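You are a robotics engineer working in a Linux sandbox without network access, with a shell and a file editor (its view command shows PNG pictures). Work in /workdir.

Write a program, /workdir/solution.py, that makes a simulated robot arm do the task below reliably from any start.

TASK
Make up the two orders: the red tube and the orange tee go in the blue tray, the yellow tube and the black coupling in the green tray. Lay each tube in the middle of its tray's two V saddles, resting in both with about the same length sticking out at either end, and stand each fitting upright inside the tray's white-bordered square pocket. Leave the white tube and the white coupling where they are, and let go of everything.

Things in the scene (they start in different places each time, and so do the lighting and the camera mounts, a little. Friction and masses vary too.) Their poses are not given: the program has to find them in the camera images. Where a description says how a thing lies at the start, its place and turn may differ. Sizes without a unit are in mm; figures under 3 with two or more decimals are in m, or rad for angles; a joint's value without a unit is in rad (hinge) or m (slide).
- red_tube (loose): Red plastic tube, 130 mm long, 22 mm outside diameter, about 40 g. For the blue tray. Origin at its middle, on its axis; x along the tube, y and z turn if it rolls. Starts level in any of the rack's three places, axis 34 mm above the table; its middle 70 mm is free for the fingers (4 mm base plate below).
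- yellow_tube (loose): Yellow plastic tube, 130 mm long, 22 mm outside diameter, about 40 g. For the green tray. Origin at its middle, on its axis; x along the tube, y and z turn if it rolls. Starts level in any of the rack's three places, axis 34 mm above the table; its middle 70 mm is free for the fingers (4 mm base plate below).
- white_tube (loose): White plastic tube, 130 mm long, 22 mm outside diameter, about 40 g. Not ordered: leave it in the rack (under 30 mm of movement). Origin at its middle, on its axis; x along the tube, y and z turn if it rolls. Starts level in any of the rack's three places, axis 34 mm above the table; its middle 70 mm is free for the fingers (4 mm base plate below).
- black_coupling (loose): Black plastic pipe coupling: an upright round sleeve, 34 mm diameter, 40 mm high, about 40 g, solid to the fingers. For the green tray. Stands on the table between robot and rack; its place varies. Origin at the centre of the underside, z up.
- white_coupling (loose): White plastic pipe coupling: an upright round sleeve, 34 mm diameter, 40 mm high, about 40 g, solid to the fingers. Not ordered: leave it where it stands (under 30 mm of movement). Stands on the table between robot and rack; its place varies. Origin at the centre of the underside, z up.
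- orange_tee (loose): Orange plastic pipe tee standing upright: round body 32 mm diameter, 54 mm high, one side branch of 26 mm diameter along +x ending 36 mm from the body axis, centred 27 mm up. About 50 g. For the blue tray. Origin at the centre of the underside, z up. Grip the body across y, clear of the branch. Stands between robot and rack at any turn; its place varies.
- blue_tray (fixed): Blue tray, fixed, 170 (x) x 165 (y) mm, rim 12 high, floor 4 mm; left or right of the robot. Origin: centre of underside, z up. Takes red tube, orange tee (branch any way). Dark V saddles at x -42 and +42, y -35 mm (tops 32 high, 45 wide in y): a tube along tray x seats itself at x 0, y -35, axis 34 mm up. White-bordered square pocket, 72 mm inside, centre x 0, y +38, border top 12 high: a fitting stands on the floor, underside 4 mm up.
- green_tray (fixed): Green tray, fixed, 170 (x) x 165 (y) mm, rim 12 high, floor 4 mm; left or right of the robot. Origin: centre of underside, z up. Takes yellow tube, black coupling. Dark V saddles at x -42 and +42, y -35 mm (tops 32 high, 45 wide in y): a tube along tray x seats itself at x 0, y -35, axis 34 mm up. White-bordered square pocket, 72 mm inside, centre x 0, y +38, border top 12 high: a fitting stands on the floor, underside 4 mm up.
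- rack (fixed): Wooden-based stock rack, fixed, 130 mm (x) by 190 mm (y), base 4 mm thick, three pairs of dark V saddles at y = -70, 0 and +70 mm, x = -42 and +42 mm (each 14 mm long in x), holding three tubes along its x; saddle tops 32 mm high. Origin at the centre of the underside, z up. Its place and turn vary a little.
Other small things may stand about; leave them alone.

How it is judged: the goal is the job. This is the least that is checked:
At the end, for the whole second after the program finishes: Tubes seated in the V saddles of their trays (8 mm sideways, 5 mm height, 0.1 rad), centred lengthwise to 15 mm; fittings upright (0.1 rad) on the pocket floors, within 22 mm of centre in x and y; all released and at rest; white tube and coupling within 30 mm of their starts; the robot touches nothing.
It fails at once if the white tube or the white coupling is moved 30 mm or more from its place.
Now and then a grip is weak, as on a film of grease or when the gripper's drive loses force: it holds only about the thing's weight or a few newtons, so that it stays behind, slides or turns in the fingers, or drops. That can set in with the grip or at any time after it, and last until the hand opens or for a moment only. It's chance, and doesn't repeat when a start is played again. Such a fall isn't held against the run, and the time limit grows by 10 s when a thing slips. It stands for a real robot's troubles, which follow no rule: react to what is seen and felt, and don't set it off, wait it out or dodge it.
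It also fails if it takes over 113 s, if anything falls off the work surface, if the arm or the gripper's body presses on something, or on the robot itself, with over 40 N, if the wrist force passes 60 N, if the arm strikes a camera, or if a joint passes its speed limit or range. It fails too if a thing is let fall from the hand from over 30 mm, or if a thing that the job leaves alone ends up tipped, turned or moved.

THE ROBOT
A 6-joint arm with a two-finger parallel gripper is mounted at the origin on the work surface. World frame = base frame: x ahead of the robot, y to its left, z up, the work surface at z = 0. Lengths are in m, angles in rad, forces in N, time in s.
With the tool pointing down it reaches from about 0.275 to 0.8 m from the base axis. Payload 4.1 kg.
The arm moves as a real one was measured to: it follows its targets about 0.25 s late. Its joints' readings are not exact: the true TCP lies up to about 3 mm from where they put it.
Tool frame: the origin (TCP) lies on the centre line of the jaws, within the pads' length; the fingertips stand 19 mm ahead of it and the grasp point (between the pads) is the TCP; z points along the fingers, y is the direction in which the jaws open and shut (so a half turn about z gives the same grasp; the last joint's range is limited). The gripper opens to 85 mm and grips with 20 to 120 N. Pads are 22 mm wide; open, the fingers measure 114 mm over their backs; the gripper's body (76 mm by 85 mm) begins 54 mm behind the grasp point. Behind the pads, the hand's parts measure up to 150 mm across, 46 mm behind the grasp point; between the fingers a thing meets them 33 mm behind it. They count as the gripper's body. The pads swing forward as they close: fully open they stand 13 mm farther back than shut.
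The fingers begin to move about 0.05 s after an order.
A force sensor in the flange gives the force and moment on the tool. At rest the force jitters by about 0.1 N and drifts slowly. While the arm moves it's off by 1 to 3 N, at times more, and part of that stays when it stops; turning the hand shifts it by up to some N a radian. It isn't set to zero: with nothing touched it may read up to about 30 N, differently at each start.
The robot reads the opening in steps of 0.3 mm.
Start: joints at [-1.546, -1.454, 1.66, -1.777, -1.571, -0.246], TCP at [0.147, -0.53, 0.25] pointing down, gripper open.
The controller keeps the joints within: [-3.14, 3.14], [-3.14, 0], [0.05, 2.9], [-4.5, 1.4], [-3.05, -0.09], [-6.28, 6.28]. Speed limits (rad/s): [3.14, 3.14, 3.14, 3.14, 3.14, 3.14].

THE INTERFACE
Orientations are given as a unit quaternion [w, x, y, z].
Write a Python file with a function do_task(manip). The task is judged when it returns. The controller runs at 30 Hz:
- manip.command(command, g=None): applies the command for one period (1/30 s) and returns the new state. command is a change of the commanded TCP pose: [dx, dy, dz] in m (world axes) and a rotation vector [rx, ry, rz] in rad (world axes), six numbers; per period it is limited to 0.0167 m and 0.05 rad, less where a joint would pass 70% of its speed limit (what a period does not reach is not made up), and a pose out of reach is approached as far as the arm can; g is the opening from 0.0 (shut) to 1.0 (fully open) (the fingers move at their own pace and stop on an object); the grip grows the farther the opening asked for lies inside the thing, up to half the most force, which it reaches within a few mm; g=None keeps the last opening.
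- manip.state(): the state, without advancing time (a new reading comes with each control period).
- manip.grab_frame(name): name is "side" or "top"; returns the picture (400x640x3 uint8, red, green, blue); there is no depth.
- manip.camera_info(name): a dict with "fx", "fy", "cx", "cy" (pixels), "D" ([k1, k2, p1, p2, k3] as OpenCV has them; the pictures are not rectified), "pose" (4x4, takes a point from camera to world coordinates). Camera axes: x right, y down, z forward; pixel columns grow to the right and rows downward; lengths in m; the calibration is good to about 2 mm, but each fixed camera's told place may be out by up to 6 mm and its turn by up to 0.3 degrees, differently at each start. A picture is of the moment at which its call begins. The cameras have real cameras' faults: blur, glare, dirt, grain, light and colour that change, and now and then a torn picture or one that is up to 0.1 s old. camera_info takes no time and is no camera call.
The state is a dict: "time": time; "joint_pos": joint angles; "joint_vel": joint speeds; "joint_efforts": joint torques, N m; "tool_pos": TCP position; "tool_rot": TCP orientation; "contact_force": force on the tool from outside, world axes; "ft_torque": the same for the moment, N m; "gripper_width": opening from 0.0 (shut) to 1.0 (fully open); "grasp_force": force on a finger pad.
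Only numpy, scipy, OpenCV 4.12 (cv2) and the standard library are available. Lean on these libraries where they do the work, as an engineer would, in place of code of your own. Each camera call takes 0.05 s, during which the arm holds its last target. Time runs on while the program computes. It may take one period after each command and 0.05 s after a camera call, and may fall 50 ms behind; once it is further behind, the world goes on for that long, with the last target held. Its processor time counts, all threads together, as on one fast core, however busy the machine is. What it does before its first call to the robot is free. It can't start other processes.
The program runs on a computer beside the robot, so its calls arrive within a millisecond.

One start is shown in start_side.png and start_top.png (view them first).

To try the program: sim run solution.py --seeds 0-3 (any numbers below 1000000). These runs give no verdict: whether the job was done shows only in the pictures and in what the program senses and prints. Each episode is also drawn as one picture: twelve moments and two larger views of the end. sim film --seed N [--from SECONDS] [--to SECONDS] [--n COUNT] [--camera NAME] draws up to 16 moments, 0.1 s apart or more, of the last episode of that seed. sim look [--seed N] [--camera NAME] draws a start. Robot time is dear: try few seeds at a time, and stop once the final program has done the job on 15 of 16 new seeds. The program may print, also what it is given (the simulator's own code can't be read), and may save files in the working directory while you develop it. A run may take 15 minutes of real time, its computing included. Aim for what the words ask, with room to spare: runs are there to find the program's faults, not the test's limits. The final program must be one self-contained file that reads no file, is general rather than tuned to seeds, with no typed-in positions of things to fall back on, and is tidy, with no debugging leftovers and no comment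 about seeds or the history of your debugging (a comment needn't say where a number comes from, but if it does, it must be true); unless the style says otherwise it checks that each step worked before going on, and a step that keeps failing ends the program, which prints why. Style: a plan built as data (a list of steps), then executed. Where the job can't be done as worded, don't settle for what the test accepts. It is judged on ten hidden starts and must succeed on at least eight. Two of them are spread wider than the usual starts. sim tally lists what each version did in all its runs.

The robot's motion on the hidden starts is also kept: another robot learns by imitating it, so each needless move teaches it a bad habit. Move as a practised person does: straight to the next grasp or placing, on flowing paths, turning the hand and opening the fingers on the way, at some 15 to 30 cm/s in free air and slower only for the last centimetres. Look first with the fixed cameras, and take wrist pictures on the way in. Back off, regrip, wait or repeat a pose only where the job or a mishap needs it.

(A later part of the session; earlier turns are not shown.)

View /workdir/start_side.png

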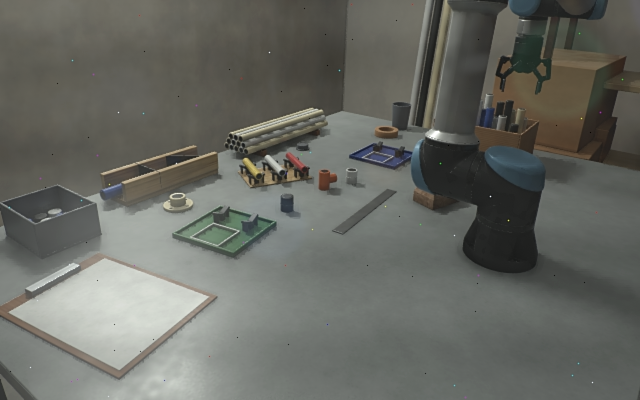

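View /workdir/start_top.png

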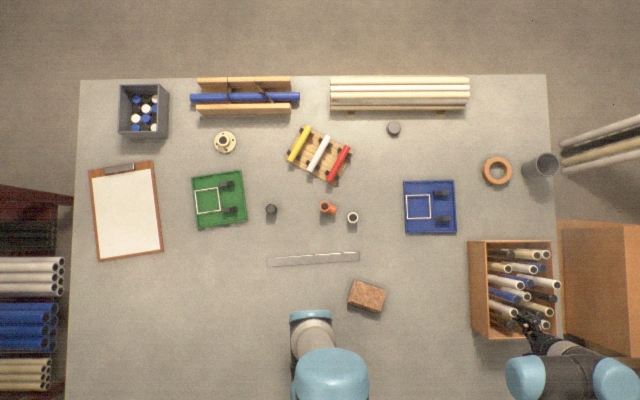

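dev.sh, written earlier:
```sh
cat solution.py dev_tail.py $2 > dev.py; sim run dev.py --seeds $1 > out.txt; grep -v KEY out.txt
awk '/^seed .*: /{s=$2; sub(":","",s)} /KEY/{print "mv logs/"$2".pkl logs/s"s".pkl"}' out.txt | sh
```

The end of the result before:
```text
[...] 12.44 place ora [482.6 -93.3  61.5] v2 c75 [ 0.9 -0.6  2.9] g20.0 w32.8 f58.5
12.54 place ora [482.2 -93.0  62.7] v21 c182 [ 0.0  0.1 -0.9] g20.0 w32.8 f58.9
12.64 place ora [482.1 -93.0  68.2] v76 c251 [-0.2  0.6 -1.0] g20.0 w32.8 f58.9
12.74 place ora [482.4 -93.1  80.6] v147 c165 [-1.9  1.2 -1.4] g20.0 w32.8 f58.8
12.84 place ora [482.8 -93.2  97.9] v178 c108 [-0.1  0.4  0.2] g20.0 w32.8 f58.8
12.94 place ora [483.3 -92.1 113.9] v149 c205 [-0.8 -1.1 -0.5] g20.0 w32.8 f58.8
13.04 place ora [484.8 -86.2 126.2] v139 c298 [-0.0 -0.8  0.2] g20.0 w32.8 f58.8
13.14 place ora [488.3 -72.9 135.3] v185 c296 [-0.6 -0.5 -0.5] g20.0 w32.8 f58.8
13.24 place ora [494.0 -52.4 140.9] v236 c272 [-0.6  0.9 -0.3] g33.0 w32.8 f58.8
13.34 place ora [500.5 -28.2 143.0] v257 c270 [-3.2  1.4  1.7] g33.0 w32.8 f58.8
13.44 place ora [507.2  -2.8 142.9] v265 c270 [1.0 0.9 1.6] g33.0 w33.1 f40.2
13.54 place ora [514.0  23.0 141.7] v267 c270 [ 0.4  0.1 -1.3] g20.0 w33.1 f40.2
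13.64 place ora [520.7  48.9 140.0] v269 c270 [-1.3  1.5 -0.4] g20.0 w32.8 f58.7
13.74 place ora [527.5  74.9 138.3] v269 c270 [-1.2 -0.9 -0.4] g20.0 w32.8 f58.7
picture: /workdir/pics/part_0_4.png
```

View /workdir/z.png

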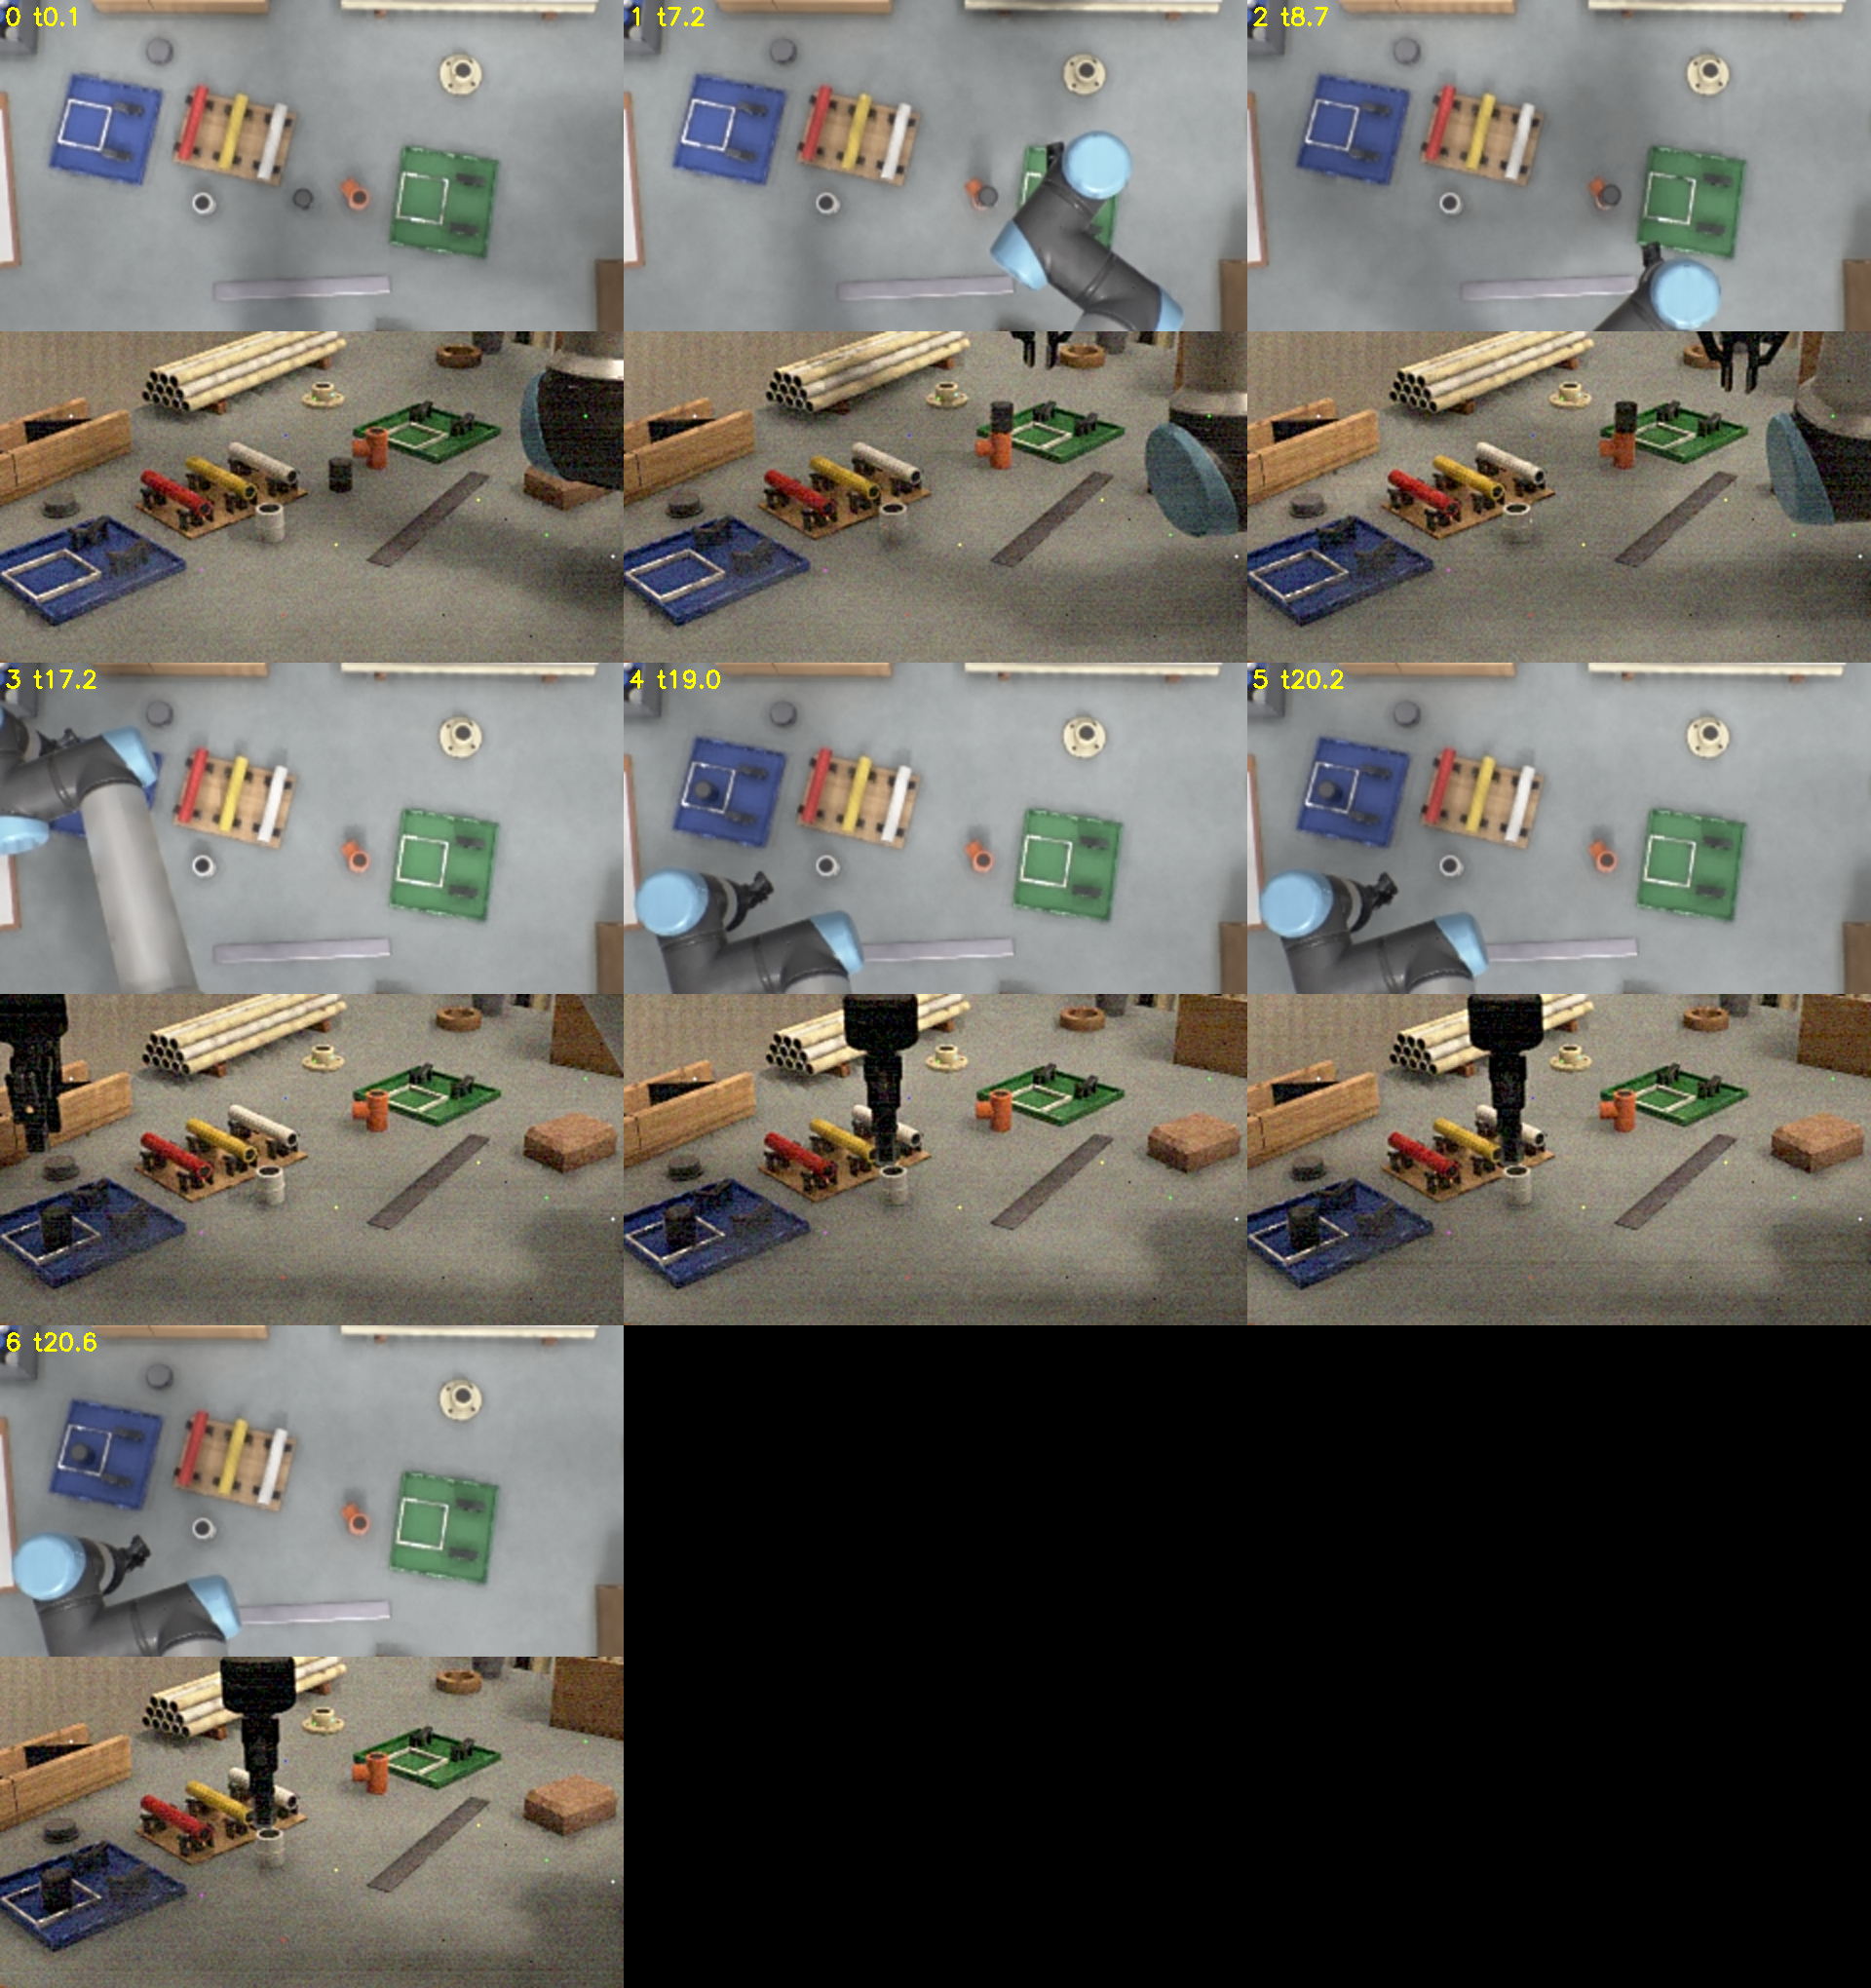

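```bash
cd /workdir; python3 - <<'E'
from ed import *
rep('''            thing = fit(views, likeliest(views, spun(thing), known), known, PLANAR)
        else:
            thing = fit(views, thing, known, SLIDE)
        scene[name] = replace(thing, shadow=None)
''','''            scene[name] = fit(views, likeliest(views, spun(thing), known), known, PLANAR)
        else:
            scene[name] = fit(views, thing, known, SLIDE)
''')
rep("goal = Thing(thing.name, tray.to_world(place), tray.rot * turn(yaw))","goal = replace(thing, pos=tray.to_world(place), rot=tray.rot * turn(yaw))")
between("def relocate(","def standing(thing",'''def relocate(views, lost, scene):
    """Find a loose thing again, however it lies, favouring the place where it was lost."""
    (top, side), kind = views, lost.kind
    weight = 1 / (1 + (np.linalg.norm(GRID - lost.pos[:2], axis=-1) / (0.5 if kind == "tube" else 0.25)) ** 2)
    if kind != "tube":
        weight = weight * np.maximum(standing_out(side, lost.colour, 0.022), standing_out(side, lost.colour, 0.065) / 2)
    rated = []
    for lean, height in resting_poses(kind):
        yaws = {"tube": np.arange(18) * np.pi / 18, "tee": np.arange(12) * np.pi / 6, "coupling": [0]}[kind]
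        matches = search(top, lost.name, height, yaws, 3 if kind == "coupling" else 1, lean, weight)
        for score, match in matches:
            if score >= 0.35 * matches[0][0]:
                thing = settle(views, replace(match, shadow=lost.shadow), scene)
                shares = [Patch(view, [thing], scene).explained(thing) for view in views]
                rated.append((np.sqrt(score) * np.prod(np.add(shares, 0.1)), max(shares), thing))
    _, share, best = max(rated, key=lambda item: item[0], default=(0, 0, None))
    require(share, 0.3, lost.name)
    return likeliest(views, [thing for *_, thing in rated if np.linalg.norm(thing.pos - best.pos) < 0.03], scene)


''')
rep("def relocate(",'''def settle(views, thing, scene):
    """Refine a match from above, whose height and exact attitude are unknown, against both views."""
    sight = views[0].camera.pos - thing.pos
    pitches = (0, -0.15, 0.15, -0.3, 0.3) if thing.kind == "tube" else [0]
    thing = likeliest(views, [thing.moved(np.r_[rise * sight / sight[2], thing.rot.apply(pitch * Y)])
                              for rise in np.arange(0, 0.06, 0.007) for pitch in pitches], scene)
    if thing.kind == "tee":
        thing = likeliest(views, spun(thing), scene)
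    elif thing.kind == "coupling":
        shifts = [np.r_[dx, dy, np.zeros(4)] for dx, dy in product((0, -0.007, 0.007), repeat=2)]
        thing = fit(views, likeliest(views, [thing.moved(shift) for shift in shifts], scene), scene, SHIFT)
        thing = likeliest(views, [thing.moved(np.r_[np.zeros(5), k * np.pi / 8]) for k in range(8)], scene)
    return fit(views, fit(views, thing, scene, LEVEL), scene, LEVEL if standing(thing) else FREE)


def relocate(''')
rep("SLIDE, PLANAR, FREE = (0, 1), (0, 1, 5), (0, 1, 2, 3, 4, 5)","# Degrees of freedom, as indices into (x, y, z, turn about x, about y, about z).\nSLIDE, PLANAR, SHIFT, LEVEL, FREE = (0, 1), (0, 1, 5), (0, 1, 2), (0, 1, 2, 5), (0, 1, 2, 3, 4, 5)")
rep('''        views = self.look()
        for name, tray in ORDERS.items():
            seen = confirm(views, self.scene[name], self.scene.values())
            if seen is None or not delivered(seen, self.scene[tray]):
                self.doubtful.add(name)
        self.find_doubtful()
''','''        self.review()
''')
between("    def find_doubtful","def execute",'''    def review(self):
        """Look at the loose things and correct what is believed about them."""
        views, scene, missing = self.look(), self.scene, []
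        for name, thing in scene.items():
            if thing.kind not in DIAMETER:
                continue
            if name not in self.doubtful and all(exposure(view, thing) <= 0.7 for view in views):
                continue
            seen = confirm(views, thing, scene.values())
            if name not in ORDERS:
                scene[name] = seen or thing
            elif seen and (delivered(seen, scene[ORDERS[name]]) or (
                    name not in self.doubtful and np.linalg.norm(seen.pos - thing.pos) < 0.005)):
                self.doubtful.discard(name)
            else:
                missing.append(name)
        self.doubtful.update(missing)
        for name in missing:
            views = self.find_again(name, views)

    def find_again(self, name, views):
        """Take a clear look at a thing until it is seen to lie still; gives the latest views."""
        for attempt in range(5):
            before, viewpoint = self.scene[name], self.arm.pos
            self.uncover(before.pos)
            if attempt or self.arm.pos is not viewpoint:
                views = self.look()
            thing = self.scene[name] = relocate(views, before, self.scene.values())
            if standing(thing) or np.linalg.norm(thing.pos - before.pos) < 0.003:
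                break
        self.doubtful.discard(name)
        self.strayed.add(name)
        return views

    def recover(self, step):
        """After a failed step, get the hand clear and see how things now lie."""
        if self.arm.state["grasp_force"] > 0.5:
            self.arm.release(min(self.arm.opening + 0.02, FULL_OPENING))
        if step.name in ORDERS:
            self.doubtful.add(step.name)
            self.uncover(self.scene[step.name].pos)
        self.review()


''')
rep('''        self.doubtful.add(step.name)
        self.reach(step)''','''        self.reach(step)''')
rep('''mm early")
        self.doubtful.discard(step.name)
''','''mm early")
''')
rep("if gap < 0.003 and thing.kind == \"tube\":","if gap < 0.003 and thing.kind != \"tee\" and not standing(thing):")
E
cat > rl.py <<'E'
import os; os.environ['OPENBLAS_NUM_THREADS']='1'
import pickle,cv2,numpy as np,sys,time
import solution as V
np.set_printoptions(precision=1,suppress=True)
def load(f):
    log,fr,info,scs=pickle.load(open(f,'rb'));cams=[V.Camera(info[n]) for n in('top','side')]
    def views(k,e=(None,None)): return [V.View(c,[fr[6*k+i+2*j][1] for j in range(3)],fr[6*k][2]['tool_pos'],e[i]) for i,c in enumerate(cams)]
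    v0=views(0);sc0=V.survey(*v0)
    def at(k):
        sc=[c for a,b,c in scs if b<=6*k][-1]
        return views(k,v0),{n:V.Thing(n,p,V.Rotation.from_quat(q),sc0[n].shadow) for n,(p,q) in sc.items()}
    return at
if __name__=='__main__':
  T=[]
  for a in sys.argv[1:]:
    f,k,n=a.split(':');vs,sc=load(f'logs/{f}.pkl')(int(k));n=[x for x in V.ORDERS if x.startswith(n)][0];t0=time.time()
    try:t=V.relocate(vs,sc[n],sc.values())
    except V.StepFailed as e:print(a,e);continue
    print(a,t.pos*1e3,t.axis*100,t.rot.apply(V.X)*100,'%.2fs'%(time.time()-t0));R=[]
    for v in vs:
        b=v.camera.project(t.pos).astype(int)-28;im=cv2.resize((v.rgb[b[1]:b[1]+56,b[0]:b[0]+56,::-1].clip(0,1.6)/1.6)**.75*255,None,fx=6,fy=6,interpolation=cv2.INTER_CUBIC).clip(0,255).astype(np.uint8);R.append(im.copy())
        for l,p in V.outlines(v.camera,t,V.MODELS[t.kind][0]):
            if l[1]!='bore':cv2.polylines(im,[np.round(((p-b+.5)*6-.5)*16).astype(np.int32)],True,(255,0,255),1,cv2.LINE_AA,4)
        R.append(im)
    T.append(np.vstack(R))
  cv2.imwrite('z.png',np.hstack(T))
E
python3 rl.py d4:2:bl d4:4:bl d4:4:or
sed -i 's/+.001)/+.004)/; s/DROPS\[n\]+.3/DROPS[n]+.18/' hook1.py; sh dev.sh 5-6 hook1.py; cp logs/s5.pkl logs/d5.pkl; cp logs/s6.pkl logs/d6.pkl
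```

```text
d4:2:bl [ 488.4 -104.6   67.7] [  0.   0. 100.] [  2.6 100.    0. ] 0.96s
d4:4:bl [600.3 381.4  21.7] [  0.   0. 100.] [99.8 -5.5  0. ] 0.80s
d4:4:or [482.4 -93.4  26.8] [  0.   0. 100.] [82.7 56.2  0. ] 0.88s
seed 5: stopped at 5.91 s: the force at the wrist passed 60 N (5.91 s, 1.09 s of it while the program computed)
  peaks (forces smoothed over 0.04 s; joint_speed as a share of its limit): {'wrist_N': 65.37, 'joint_speed': 0.19}
  printed:
    4.7 pick orange_tee dF [-1.6  1.3  7.8] grip 59 w 30.6 bias [0. 0. 0.]
    5.9 place orange_tee dF [ 0.2 28.4 79.8] grip 62 w 28.7 dz 28.6 gmin 59
seed 6: ran (37.11 s, 7.04 s of it while the program computed)
  peaks (forces smoothed over 0.04 s; joint_speed as a share of its limit): {'wrist_N': 10.58, 'joint_speed': 0.42}
  printed:
    4.2 pick black_coupling dF [-5.3  3.3 11.6] grip 59 w 32.5 bias [0. 0. 0.]
    5.5 place black_coupling dF [ 1.8 -1.   1.3] grip 0 w 27.4 dz 35.3 gmin 59
    place black_coupling: it slipped out of the fingers
       confirm red_tube [1.0, 1.0] [ 0.4 -0.1  0. ] yaw -0.01
       confirm yellow_tube [1.0, 1.0] [-0.1  0.4  0. ] yaw -0.00
       confirm white_tube [1.0, 1.0] None 
       confirm orange_tee [1.0, 1.0] [0. 0. 0.] yaw -0.01
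       confirm white_coupling [1.0, 1.0] None 
       confirm black_coupling [1.0, 1.0] [-0.6  6.2  0. ] yaw 0.00
    7.0 recover black_coupling dF [1.  1.6 2.2] grip 0 w 22.0 bias [0. 0. 0.]
    10.2 pick yellow_tube dF [-1.2 -0.1  4. ] grip 14 w 21.3 bias [0. 0. 0.]
    10.8 place yellow_tube dF [ 2.2 -1.  -0.1] grip 0 w 20.1 dz 28.6 gmin 58
    place yellow_tube: it slipped out of the fingers
       confirm red_tube [1.0, 1.0] [0.1 0.1 0. ] yaw -0.00
       confirm yellow_tube [1.0, 1.0] [-3.7 -6.7  0. ] yaw -0.01
       confirm white_tube [1.0, 1.0] None 
       confirm orange_tee [1.0, 1.0] [ 0. -0.  0.] yaw -0.00
       confirm white_coupling [1.0, 1.0] None 
       confirm black_coupling [0.8, 1.0] [0.3 5.7 0. ] yaw 0.00
       relocate yellow_tube [ 626.4 -190.5   34.5] axis [-94.2  33.6  -1.5] off [ 47.1 212.5   0.5]
       relocate yellow_tube [ 626.5 -190.3   34.6] axis [-94.1  33.8  -1.4] off [ 47.2 212.6   0.6]
    12.0 recover yellow_tube dF [-1.  -1.7 -1.2] grip 0 w 9.9 bias [0. 0. 0.]
    16.4 pick yellow_tube dF [-3.5 -3.6  8.6] grip 14 w 21.3 bias [0. 0. 0.]
    18.8 place yellow_tube dF [-4.2  2.5 12.6] grip 25 w 21.0 dz 0.5 gmin 58
    21.6 pick red_tube dF [-2.5 -2.1  7.5] grip 15 w 21.3 bias [0. 0. 0.]
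    22.8 place red_tube dF [-0.7  3.5 -1.2] grip 0 w 26.1 dz 51.9 gmin 58
    place red_tube: it slipped out of the fingers
       confirm red_tube [1.0, 1.0] None 
       confirm yellow_tube [1.0, 0.4] [ 0.3 -0.5  0. ] yaw -0.00
       confirm white_tube [1.0, 1.0] None 
       confirm orange_tee [1.0, 1.0] [0.2 0.2 0. ] yaw 0.00
       confirm white_coupling [1.0, 1.0] None 
       confirm black_coupling [1.0, 0.0] [-1.8  8.   0. ] yaw 0.00
       relocate red_tube [629.5 116.4  11.1] axis [-98.6  16.9  -0.5] off [ 160.4 -166.4  -22.9]
       relocate red_tube [629.7 116.3  11.1] axis [-98.6  16.9  -0.4] off [ 160.6 -166.5  -22.9]
    24.2 recover red_tube dF [-2.2  1.5  1.1] grip 0 w 9.9 bias [0. 0. 0.]
    27.4 pick orange_tee dF [-4.6 -0.  17.2] grip 58 w 29.9 bias [0. 0. 0.]
    28.7 place orange_tee dF [0.5 2.  1.5] grip 0 w 36.0 dz 58.7 gmin 59
    place orange_tee: it slipped out of the fingers
       confirm red_tube [1.0, 1.0] [0.1 0.  0. ] yaw -0.00
       confirm yellow_tube [1.0, 0.9] [ 1.1 -0.6  0. ] yaw -0.00
       confirm white_tube [1.0, 1.0] None 
       confirm orange_tee [1.0, 1.0] None 
       confirm white_coupling [1.0, 0.0] None 
       confirm black_coupling [1.0, 0.2] [-1.3  7.3  0. ] yaw 0.00
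       relocate orange_tee [528.1 239.7  29. ] axis [-97.8  20.3   4. ] off [  53.2 -121.1   -2. ]
       relocate orange_tee [528.1 239.5  29. ] axis [-98.2  18.3   4.3] off [  53.2 -121.3   -2. ]
    30.1 recover orange_tee dF [-0.2 -2.3  0.3] grip 0 w 20.1 bias [0. 0. 0.]
    recover orange_tee: no room for the fingers around the orange_tee
       confirm red_tube [1.0, 1.0] [ 0.2 -0.   0. ] yaw 0.00
       confirm yellow_tube [1.0, 0.9] [ 1.1 -0.5  0. ] yaw -0.00
       confirm white_tube [1.0, 1.0] None 
       confirm orange_tee [1.0, 1.0] [-0.1  0.   0. ] yaw -0.00
       confirm white_coupling [1.0, 0.0] None 
       confirm black_coupling [1.0, 0.2] [-1.7  7.7  0. ] yaw 0.00
       relocate orange_tee [528.  239.6  28.8] axis [-98.1  19.    3.3] off [  53.1 -121.2   -2.2]
    recover orange_tee: no room for the fingers around the orange_tee
       confirm red_tube [1.0, 1.0] [ 0.3 -0.   0. ] yaw -0.00
       confirm yellow_tube [1.0, 0.9] [ 1.  -0.5  0. ] yaw -0.00
       confirm white_tube [1.0, 1.0] None 
       confirm orange_tee [1.0, 1.0] [-0.  0.  0.] yaw -0.00
       confirm white_coupling [1.0, 0.0] None 
       confirm black_coupling [1.0, 0.2] [-1.8  7.1  0. ] yaw 0.00
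       relocate orange_tee [527.6 239.5  29.3] axis [-98.5  16.9   4.1] off [  52.7 -121.3   -1.7]
    recover orange_tee: no room for the fingers around the orange_tee
    Stopped: recover orange_tee keeps failing: no room for the fingers around the orange_tee
seed 5 drawn, picture: /workdir/pics/film_82_5.png
seed 6 drawn, picture: /workdir/pics/film_82_6.png
2 run
cp: cannot stat 'logs/s5.pkl': No such file or directory
```

```bash
cd /workdir; ls -t logs | head -4; f=$(ls logs/0.*.pkl); mv $f logs/s5.pkl; python3 pl.py 5 5.45 6; python3 rl.py d6:1:bl d6:4:red d6:6:or d6:8:or d4:2:bl d4:4:bl; sim film --seed 5 --from 5.4 --to 5.9 --n 6 --camera side
```

View /workdir/z.png

```text
d6.pkl
s6.pkl
d4.pkl
s4.pkl
d6:1:bl [ 559.6 -308.3   28.5] [  0.   0. 100.] [63.1 77.6  0. ] 0.51s
d6:4:red [629.5 116.4  11.1] [-98.6  16.9  -0.5] [-98.6  16.9  -0.5] 0.20s
d6:6:or [528.1 239.7  29. ] [-97.8  20.3   4. ] [-20.7 -95.6 -20.9] 1.04s
d6:8:or [528.  239.6  28.8] [-98.1  19.    3.3] [-19.2 -96.  -20.2] 1.07s
d4:2:bl [ 488.4 -104.6   67.7] [  0.   0. 100.] [  2.6 100.    0. ] 0.97s
d4:4:bl [600.3 381.4  21.7] [  0.   0. 100.] [99.8 -5.5  0. ] 0.81s
picture: /workdir/pics/part_1_5.png
ls: cannot access 'logs/0.*.pkl': No such file or directory
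mv: missing destination file operand after 'logs/s5.pkl'
Try 'mv --help' for more information.
Traceback (most recent call last):
  File "/workdir/pl.py", line 3, in <module>
    log=pickle.load(open(f'logs/s{sys.argv[1]}.pkl','rb'))[0];a,b=map(float,sys.argv[2:4]);k=int(sys.argv[4]) if len(sys.argv)>4 else 1;f0=None
                    ~~~~^^^^^^^^^^^^^^^^^^^^^^^^^^^^^^^^^
FileNotFoundError: [Errno 2] No such file or directory: 'logs/s5.pkl'
```

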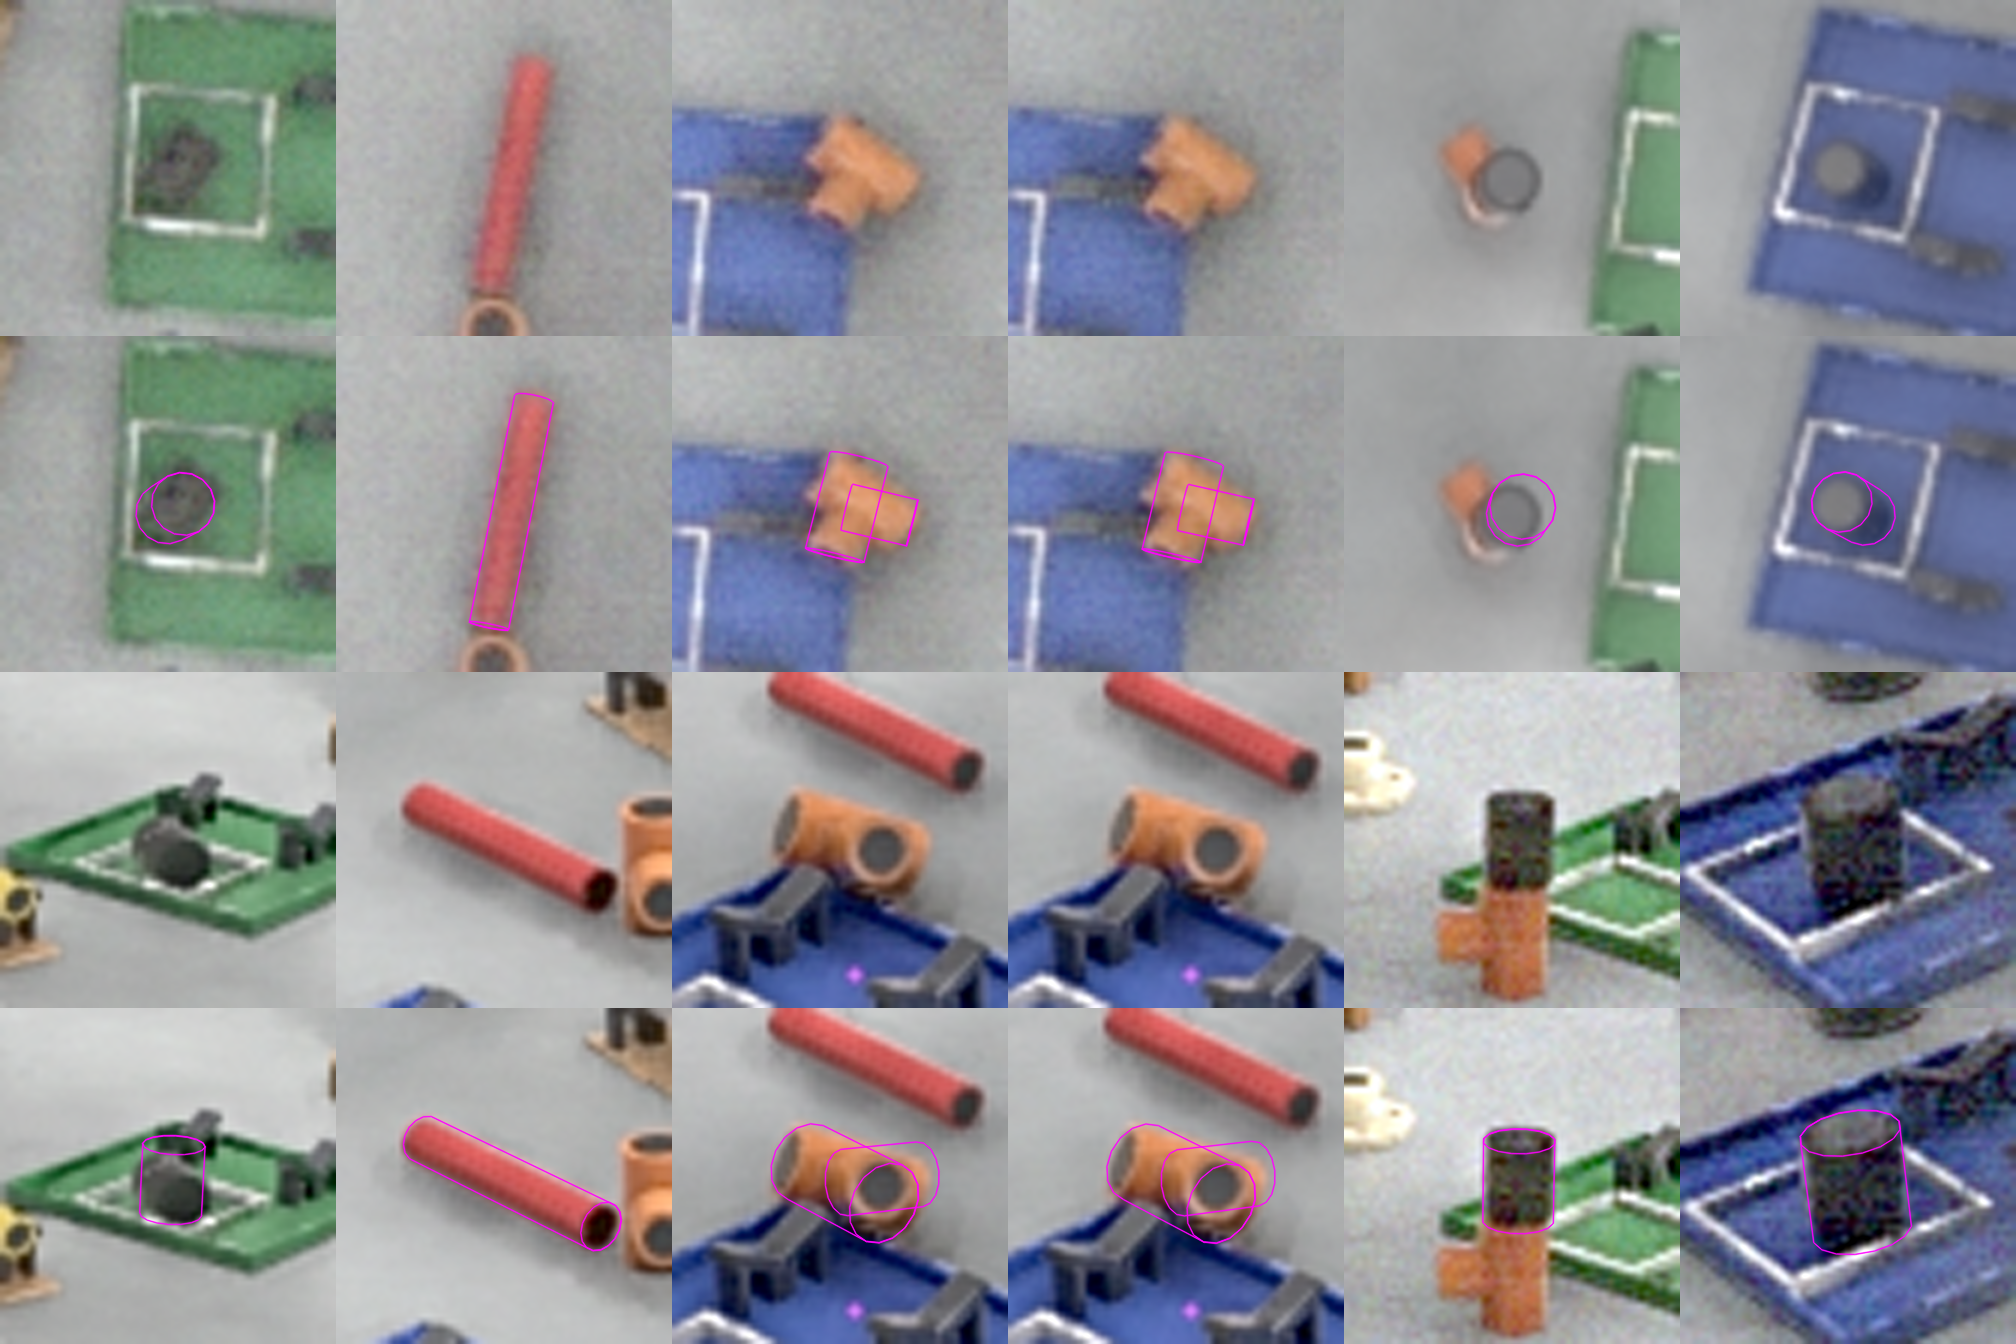

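```bash
cd /workdir; python3 - <<'E'
from ed import *
# background from the first picture
rep('''        self.backdrop = paint({"table": ones, "u": u, "v": v},
                              [p for _, ps in sorted(behind, key=lambda item: -item[0]) for p in ps], self.pixels)''','''        layers = {"table": ones, "u": u, "v": v}
        polygons = [p for _, ps in sorted(behind, key=lambda item: -item[0]) for p in ps]
        self.known_ground = view.earlier is not None
        if self.known_ground:               # the first picture shows the fixed things better than their models
            bare = view.earlier.bare[spots[:, 1], spots[:, 0]]
            layers = paint(layers, [p for p in polygons if p[0][0].endswith(("tray", "rack"))], self.pixels)
            layers.update(enumerate((view.earlier.rgb[spots[:, 1], spots[:, 0]] @ FEATURES).T * bare), bare=bare)
            polygons = [p for p in polygons if not p[0][0].endswith(("tray", "rack"))]
        self.backdrop = paint(layers, polygons, self.pixels)''')
between("        polygons = []\n        if thing is not None","        error = shares",'''        layers = self.backdrop
        if thing is not None:
            shade = shadows(self.camera, thing)
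            if self.known_ground:
                light = 0.8 + 0.2 * paint({"lit": 1}, shade, self.pixels)["lit"]
                layers, shade = {label: share * light for label, share in layers.items()}, []
            layers = paint(layers, shade + [polygon for solid in MODELS[thing.kind]
                                            for polygon in outlines(self.camera, thing, solid)], self.pixels)
        shares = np.array(list(layers.values())) * self.visible
        seen = self.features * self.visible[:, None]
        normal = shares @ shares.T + 1e-3 * np.eye(len(shares))
        colours = np.linalg.solve(normal, shares @ seen)
        if self.known_ground and thing is not None:     # black has no tint, so it cannot stand in for a tray
            grey = [label == (thing.name, "bore") or (thing.colour == "black" and label in
                    ((thing.name, "body"), (thing.name, "rim"))) for label in layers]
            colours[:, 1:] = np.linalg.solve(normal + 200 * np.diag(grey), shares @ seen[:, 1:])
''')
rep('''        self.unhidden = 1 - arm_mask(camera, tcp)
''','''        self.unhidden = 1 - arm_mask(camera, tcp)
        self.bare = None                    # where no loose thing or arm shows; set by the survey
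''')
rep('''            scene[name] = fit(views, thing, known, SLIDE)
''','''            scene[name] = fit(views, thing, known, SLIDE)
    loose = [thing for thing in known if thing.kind in DIAMETER]
    for view in views:
        taken = silhouette(view, loose, 2)
        for _, polygon in [shade for thing in loose for shade in shadows(view.camera, thing)]:
            cv2.fillConvexPoly(taken, np.round(polygon).astype(np.int32), 1)
        view.bare = (1.0 - taken) * view.unhidden
''')
rep('''    "tee": tee_model(),
''','''    "tee": tee_model(),
    "lump": [[("body", np.vstack([circle(0, axis, 0.022) for axis in (X, Y, Z)]), None)]],  # a fitting, any way up
''')
between("def resting_poses","def standing(thing",'''def raised(thing, camera, rise):
    """A thing moved higher along a camera's line of sight."""
    sight = camera.pos - thing.pos
    return replace(thing, pos=thing.pos + rise * sight / sight[2])


def attitudes(kind):
    """Orientations that cover the ways in which a fitting can come to rest, upright ones first."""
    yaws = np.arange(12) * np.pi / 6
    if kind == "coupling":
        angles = [(0, 0, 0)] + list(product(yaws[:6], [np.pi / 2], [0])) + list(product(yaws, (0.5, 1.1), [0]))
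    else:
        angles = list(product(yaws, [0], [0])) + list(product(yaws, (0.5, 1.15), yaws[::3]))
        angles += product(yaws[:6], [np.pi / 2], np.arange(8) * np.pi / 4)
    return list(Rotation.from_euler("ZYZ", angles))


def relocate_tube(views, lost, scene, weight):
    (_, match), = search(views[0], lost.name, TUBE_RADIUS, np.arange(18) * np.pi / 18, weight=weight)
    poses = [raised(match, views[0].camera, rise).moved(np.r_[0, 0, 0, match.rot.apply(pitch * Y)])
             for rise in np.arange(0, 0.06, 0.007) for pitch in (0, -0.15, 0.15, -0.3, 0.3)]
    return fit(views, fit(views, likeliest(views, poses, scene), scene, LEVEL), scene, FREE)


def relocate_fitting(views, lost, scene, weight):
    """Find a lump of the right colour first, and then the attitude that fits it."""
    top, side = views
    weight = weight * np.maximum(standing_out(side, lost.colour, 0.02), standing_out(side, lost.colour, 0.065) / 2)
    matches = search(top, lost.colour + "_lump", 0.018, [0], 4, weight=weight)
    others, rated = [thing for thing in scene if thing.name != lost.name], []
    for score, match in matches:
        if score >= 0.3 * matches[0][0]:
            lump = likeliest(views, [raised(match, top.camera, rise) for rise in np.arange(0, 0.06, 0.007)], others)
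            lump = fit(views, lump, others, SHIFT, margin=5)
            shares = np.array([Patch(view, [lump], others).explained(lump) for view in views])
            rated.append((np.sqrt(abs(score)) * np.prod(shares + 0.1), lump.pos))
    _, middle = max(rated, key=lambda item: item[0], default=(0, lost.pos))
    off_centre = (0.006 if lost.kind == "tee" else 0) * X
    poses = [replace(lost, pos=middle - rot.apply(off_centre), rot=rot) for rot in attitudes(lost.kind)]
    patches = [Patch(view, poses[::4], others) for view in views]

    def misfit(pose):
        return np.prod([patch.cost(pose) for patch in patches])

    poses.sort(key=misfit)
    upright = fit(views, next(pose for pose in poses if standing(pose)), others, LEVEL, margin=4)
    fallen = min((fit(views, pose, others, FREE, margin=4) for pose in poses[:3]), key=misfit)
    return upright if standing(fallen) or misfit(upright) < 1.15 * misfit(fallen) else fallen


def relocate(views, lost, scene):
    """Find a loose thing again, however it lies, favouring the place where it was lost."""
    finder, roaming = (relocate_tube, 0.5) if lost.kind == "tube" else (relocate_fitting, 0.25)
    thing = finder(views, lost, scene, 1 / (1 + (np.linalg.norm(GRID - lost.pos[:2], axis=-1) / roaming) ** 2))
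    require(max(Patch(view, [thing], scene).explained(thing) for view in views), 0.3, lost.name)
    return thing


''')
rep("count=1, lean=Rotation.identity(), weight","count=1, weight");rep("turn(yaw) * lean for yaw","turn(yaw) for yaw")
# a thing involved in a mishap is always searched for in full
between("            if name not in self.doubtful and all(","        self.doubtful.update",'''            if name in self.doubtful:
                missing.append(name)
            elif name not in ORDERS:
                if exposure(views[0], thing) > 0.9:
                    scene[name] = fit(views, thing, scene.values(), SLIDE, margin=5)
            elif any(exposure(view, thing) > 0.7 for view in views):
                seen = confirm(views, thing, scene.values())
                if not seen or not (delivered(seen, scene[ORDERS[name]])
                                    or np.linalg.norm(seen.pos - thing.pos) < 0.003):
                    missing.append(name)
''')
rep("                if not seen or not (delivered(seen, scene[ORDERS[name]])\n                                    or np.linalg.norm(seen.pos - thing.pos) < 0.003):","""                if seen is None or not (delivered(seen, scene[ORDERS[name]]) or unmoved(seen, thing)):""")
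rep("def delivered(",'''def unmoved(seen, thing):
    return np.linalg.norm(seen.pos - thing.pos) < 0.004 and (seen.rot * thing.rot.inv()).magnitude() < 0.15


def delivered(''')
# approach from higher up, with the grip eased earlier
rep("def arch(start, rot, end, rotvec, outline, heights):","def arch(start, rot, end, rotvec, outline, heights, descent):")
rep("end[2] + (0.02 if end[2] < free_air else 0)","end[2] + descent")
rep("def sweep(self, pos, rot, outline, points, slow_zones=()):","def sweep(self, pos, rot, outline, points, descent=0.0, slow_zones=()):")
rep("return self.follow(arch(self.pos, self.rot, pos, rotvec, outline, terrain(points)), rotvec, slow_zones)","path = arch(self.pos, self.rot, pos, rotvec, outline, terrain(points), descent)\n        return self.follow(path, rotvec, slow_zones)")
rep("self.obstacles(), [slow_zone]","self.obstacles(), 0.02, [slow_zone]")
between("        slow_zones = [(0.028","        arm.jaws = step.opening\n        arm.halt",'''        # The last stretch is upright and slow, since a thing that has slid in the fingers lands early.
        motion = arm.sweep(step.pos - 0.004 * Z, step.rot, outline, self.obstacles(step.name),
                           0.045, [(0.034, 0.06), (0.0075, 0.012)])
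        touched, faltered = False, False
        for _ in motion:
            off = arm.tcp - step.pos
            aside = np.linalg.norm(off[:2]) if arm.pos[2] < arm.tcp[2] - 0.001 else np.inf
            if arm.empty(step.width):
                self.scene[step.name] = replace(self.scene[step.name], pos=arm.tcp * (1, 1, 0) + 0.02 * Z)
                raise StepFailed("it slipped out of the fingers")
            faltered |= arm.state["grasp_force"] < 8
            if aside < 0.035 and arm.state["grasp_force"] > 50:
                arm.jaws = arm.opening + 0.0008     # a light grip yields when the thing touches
            touched = aside < 0.012 and arm.jolt[2] > (3 if off[2] < 0.02 else 5)
            if touched or (np.linalg.norm(arm.tcp - start) > 0.03 and np.linalg.norm(arm.jolt) > 15):
                break
''')
rep('''mm early")
''','''mm early")
        if faltered and off[2] > 0.004:
            self.doubtful.add(step.name)
''')
rep('''        self.scene[step.name] = step.result
        if not touched''','''        self.scene[step.name] = replace(step.result, pos=step.result.pos + off * (1, 1, 0))
        if not touched''')
E
python3 rl.py d6:1:bl d6:8:bl d6:6:or d4:4:or d4:2:bl d4:4:bl
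```

View /workdir/z.png

```text
d6:1:bl [ 562.6 -312.7   21.2] [-76.4  64.3   5.1] [-14.   -8.8 -98.6] 0.51s
d6:8:bl [ 560.9 -311.7   20. ] [ 44.2 -14.9  88.4] [ 74.5 -48.8 -45.5] 0.49s
d6:6:or [532.2 230.5  26. ] [53.6 80.  27. ] [-84.3  49.2  21.5] 0.82s
d4:4:or [482.6 -93.9  26.7] [  0.   0. 100.] [81.7 57.7  0. ] 0.95s
d4:2:bl [482.9 -97.4  71.1] [  0.   0. 100.] [99.9 -3.8  0. ] 0.53s
d4:4:bl [600.7 382.   22.5] [  0.   0. 100.] [99.8 -6.1  0. ] 0.54s
```

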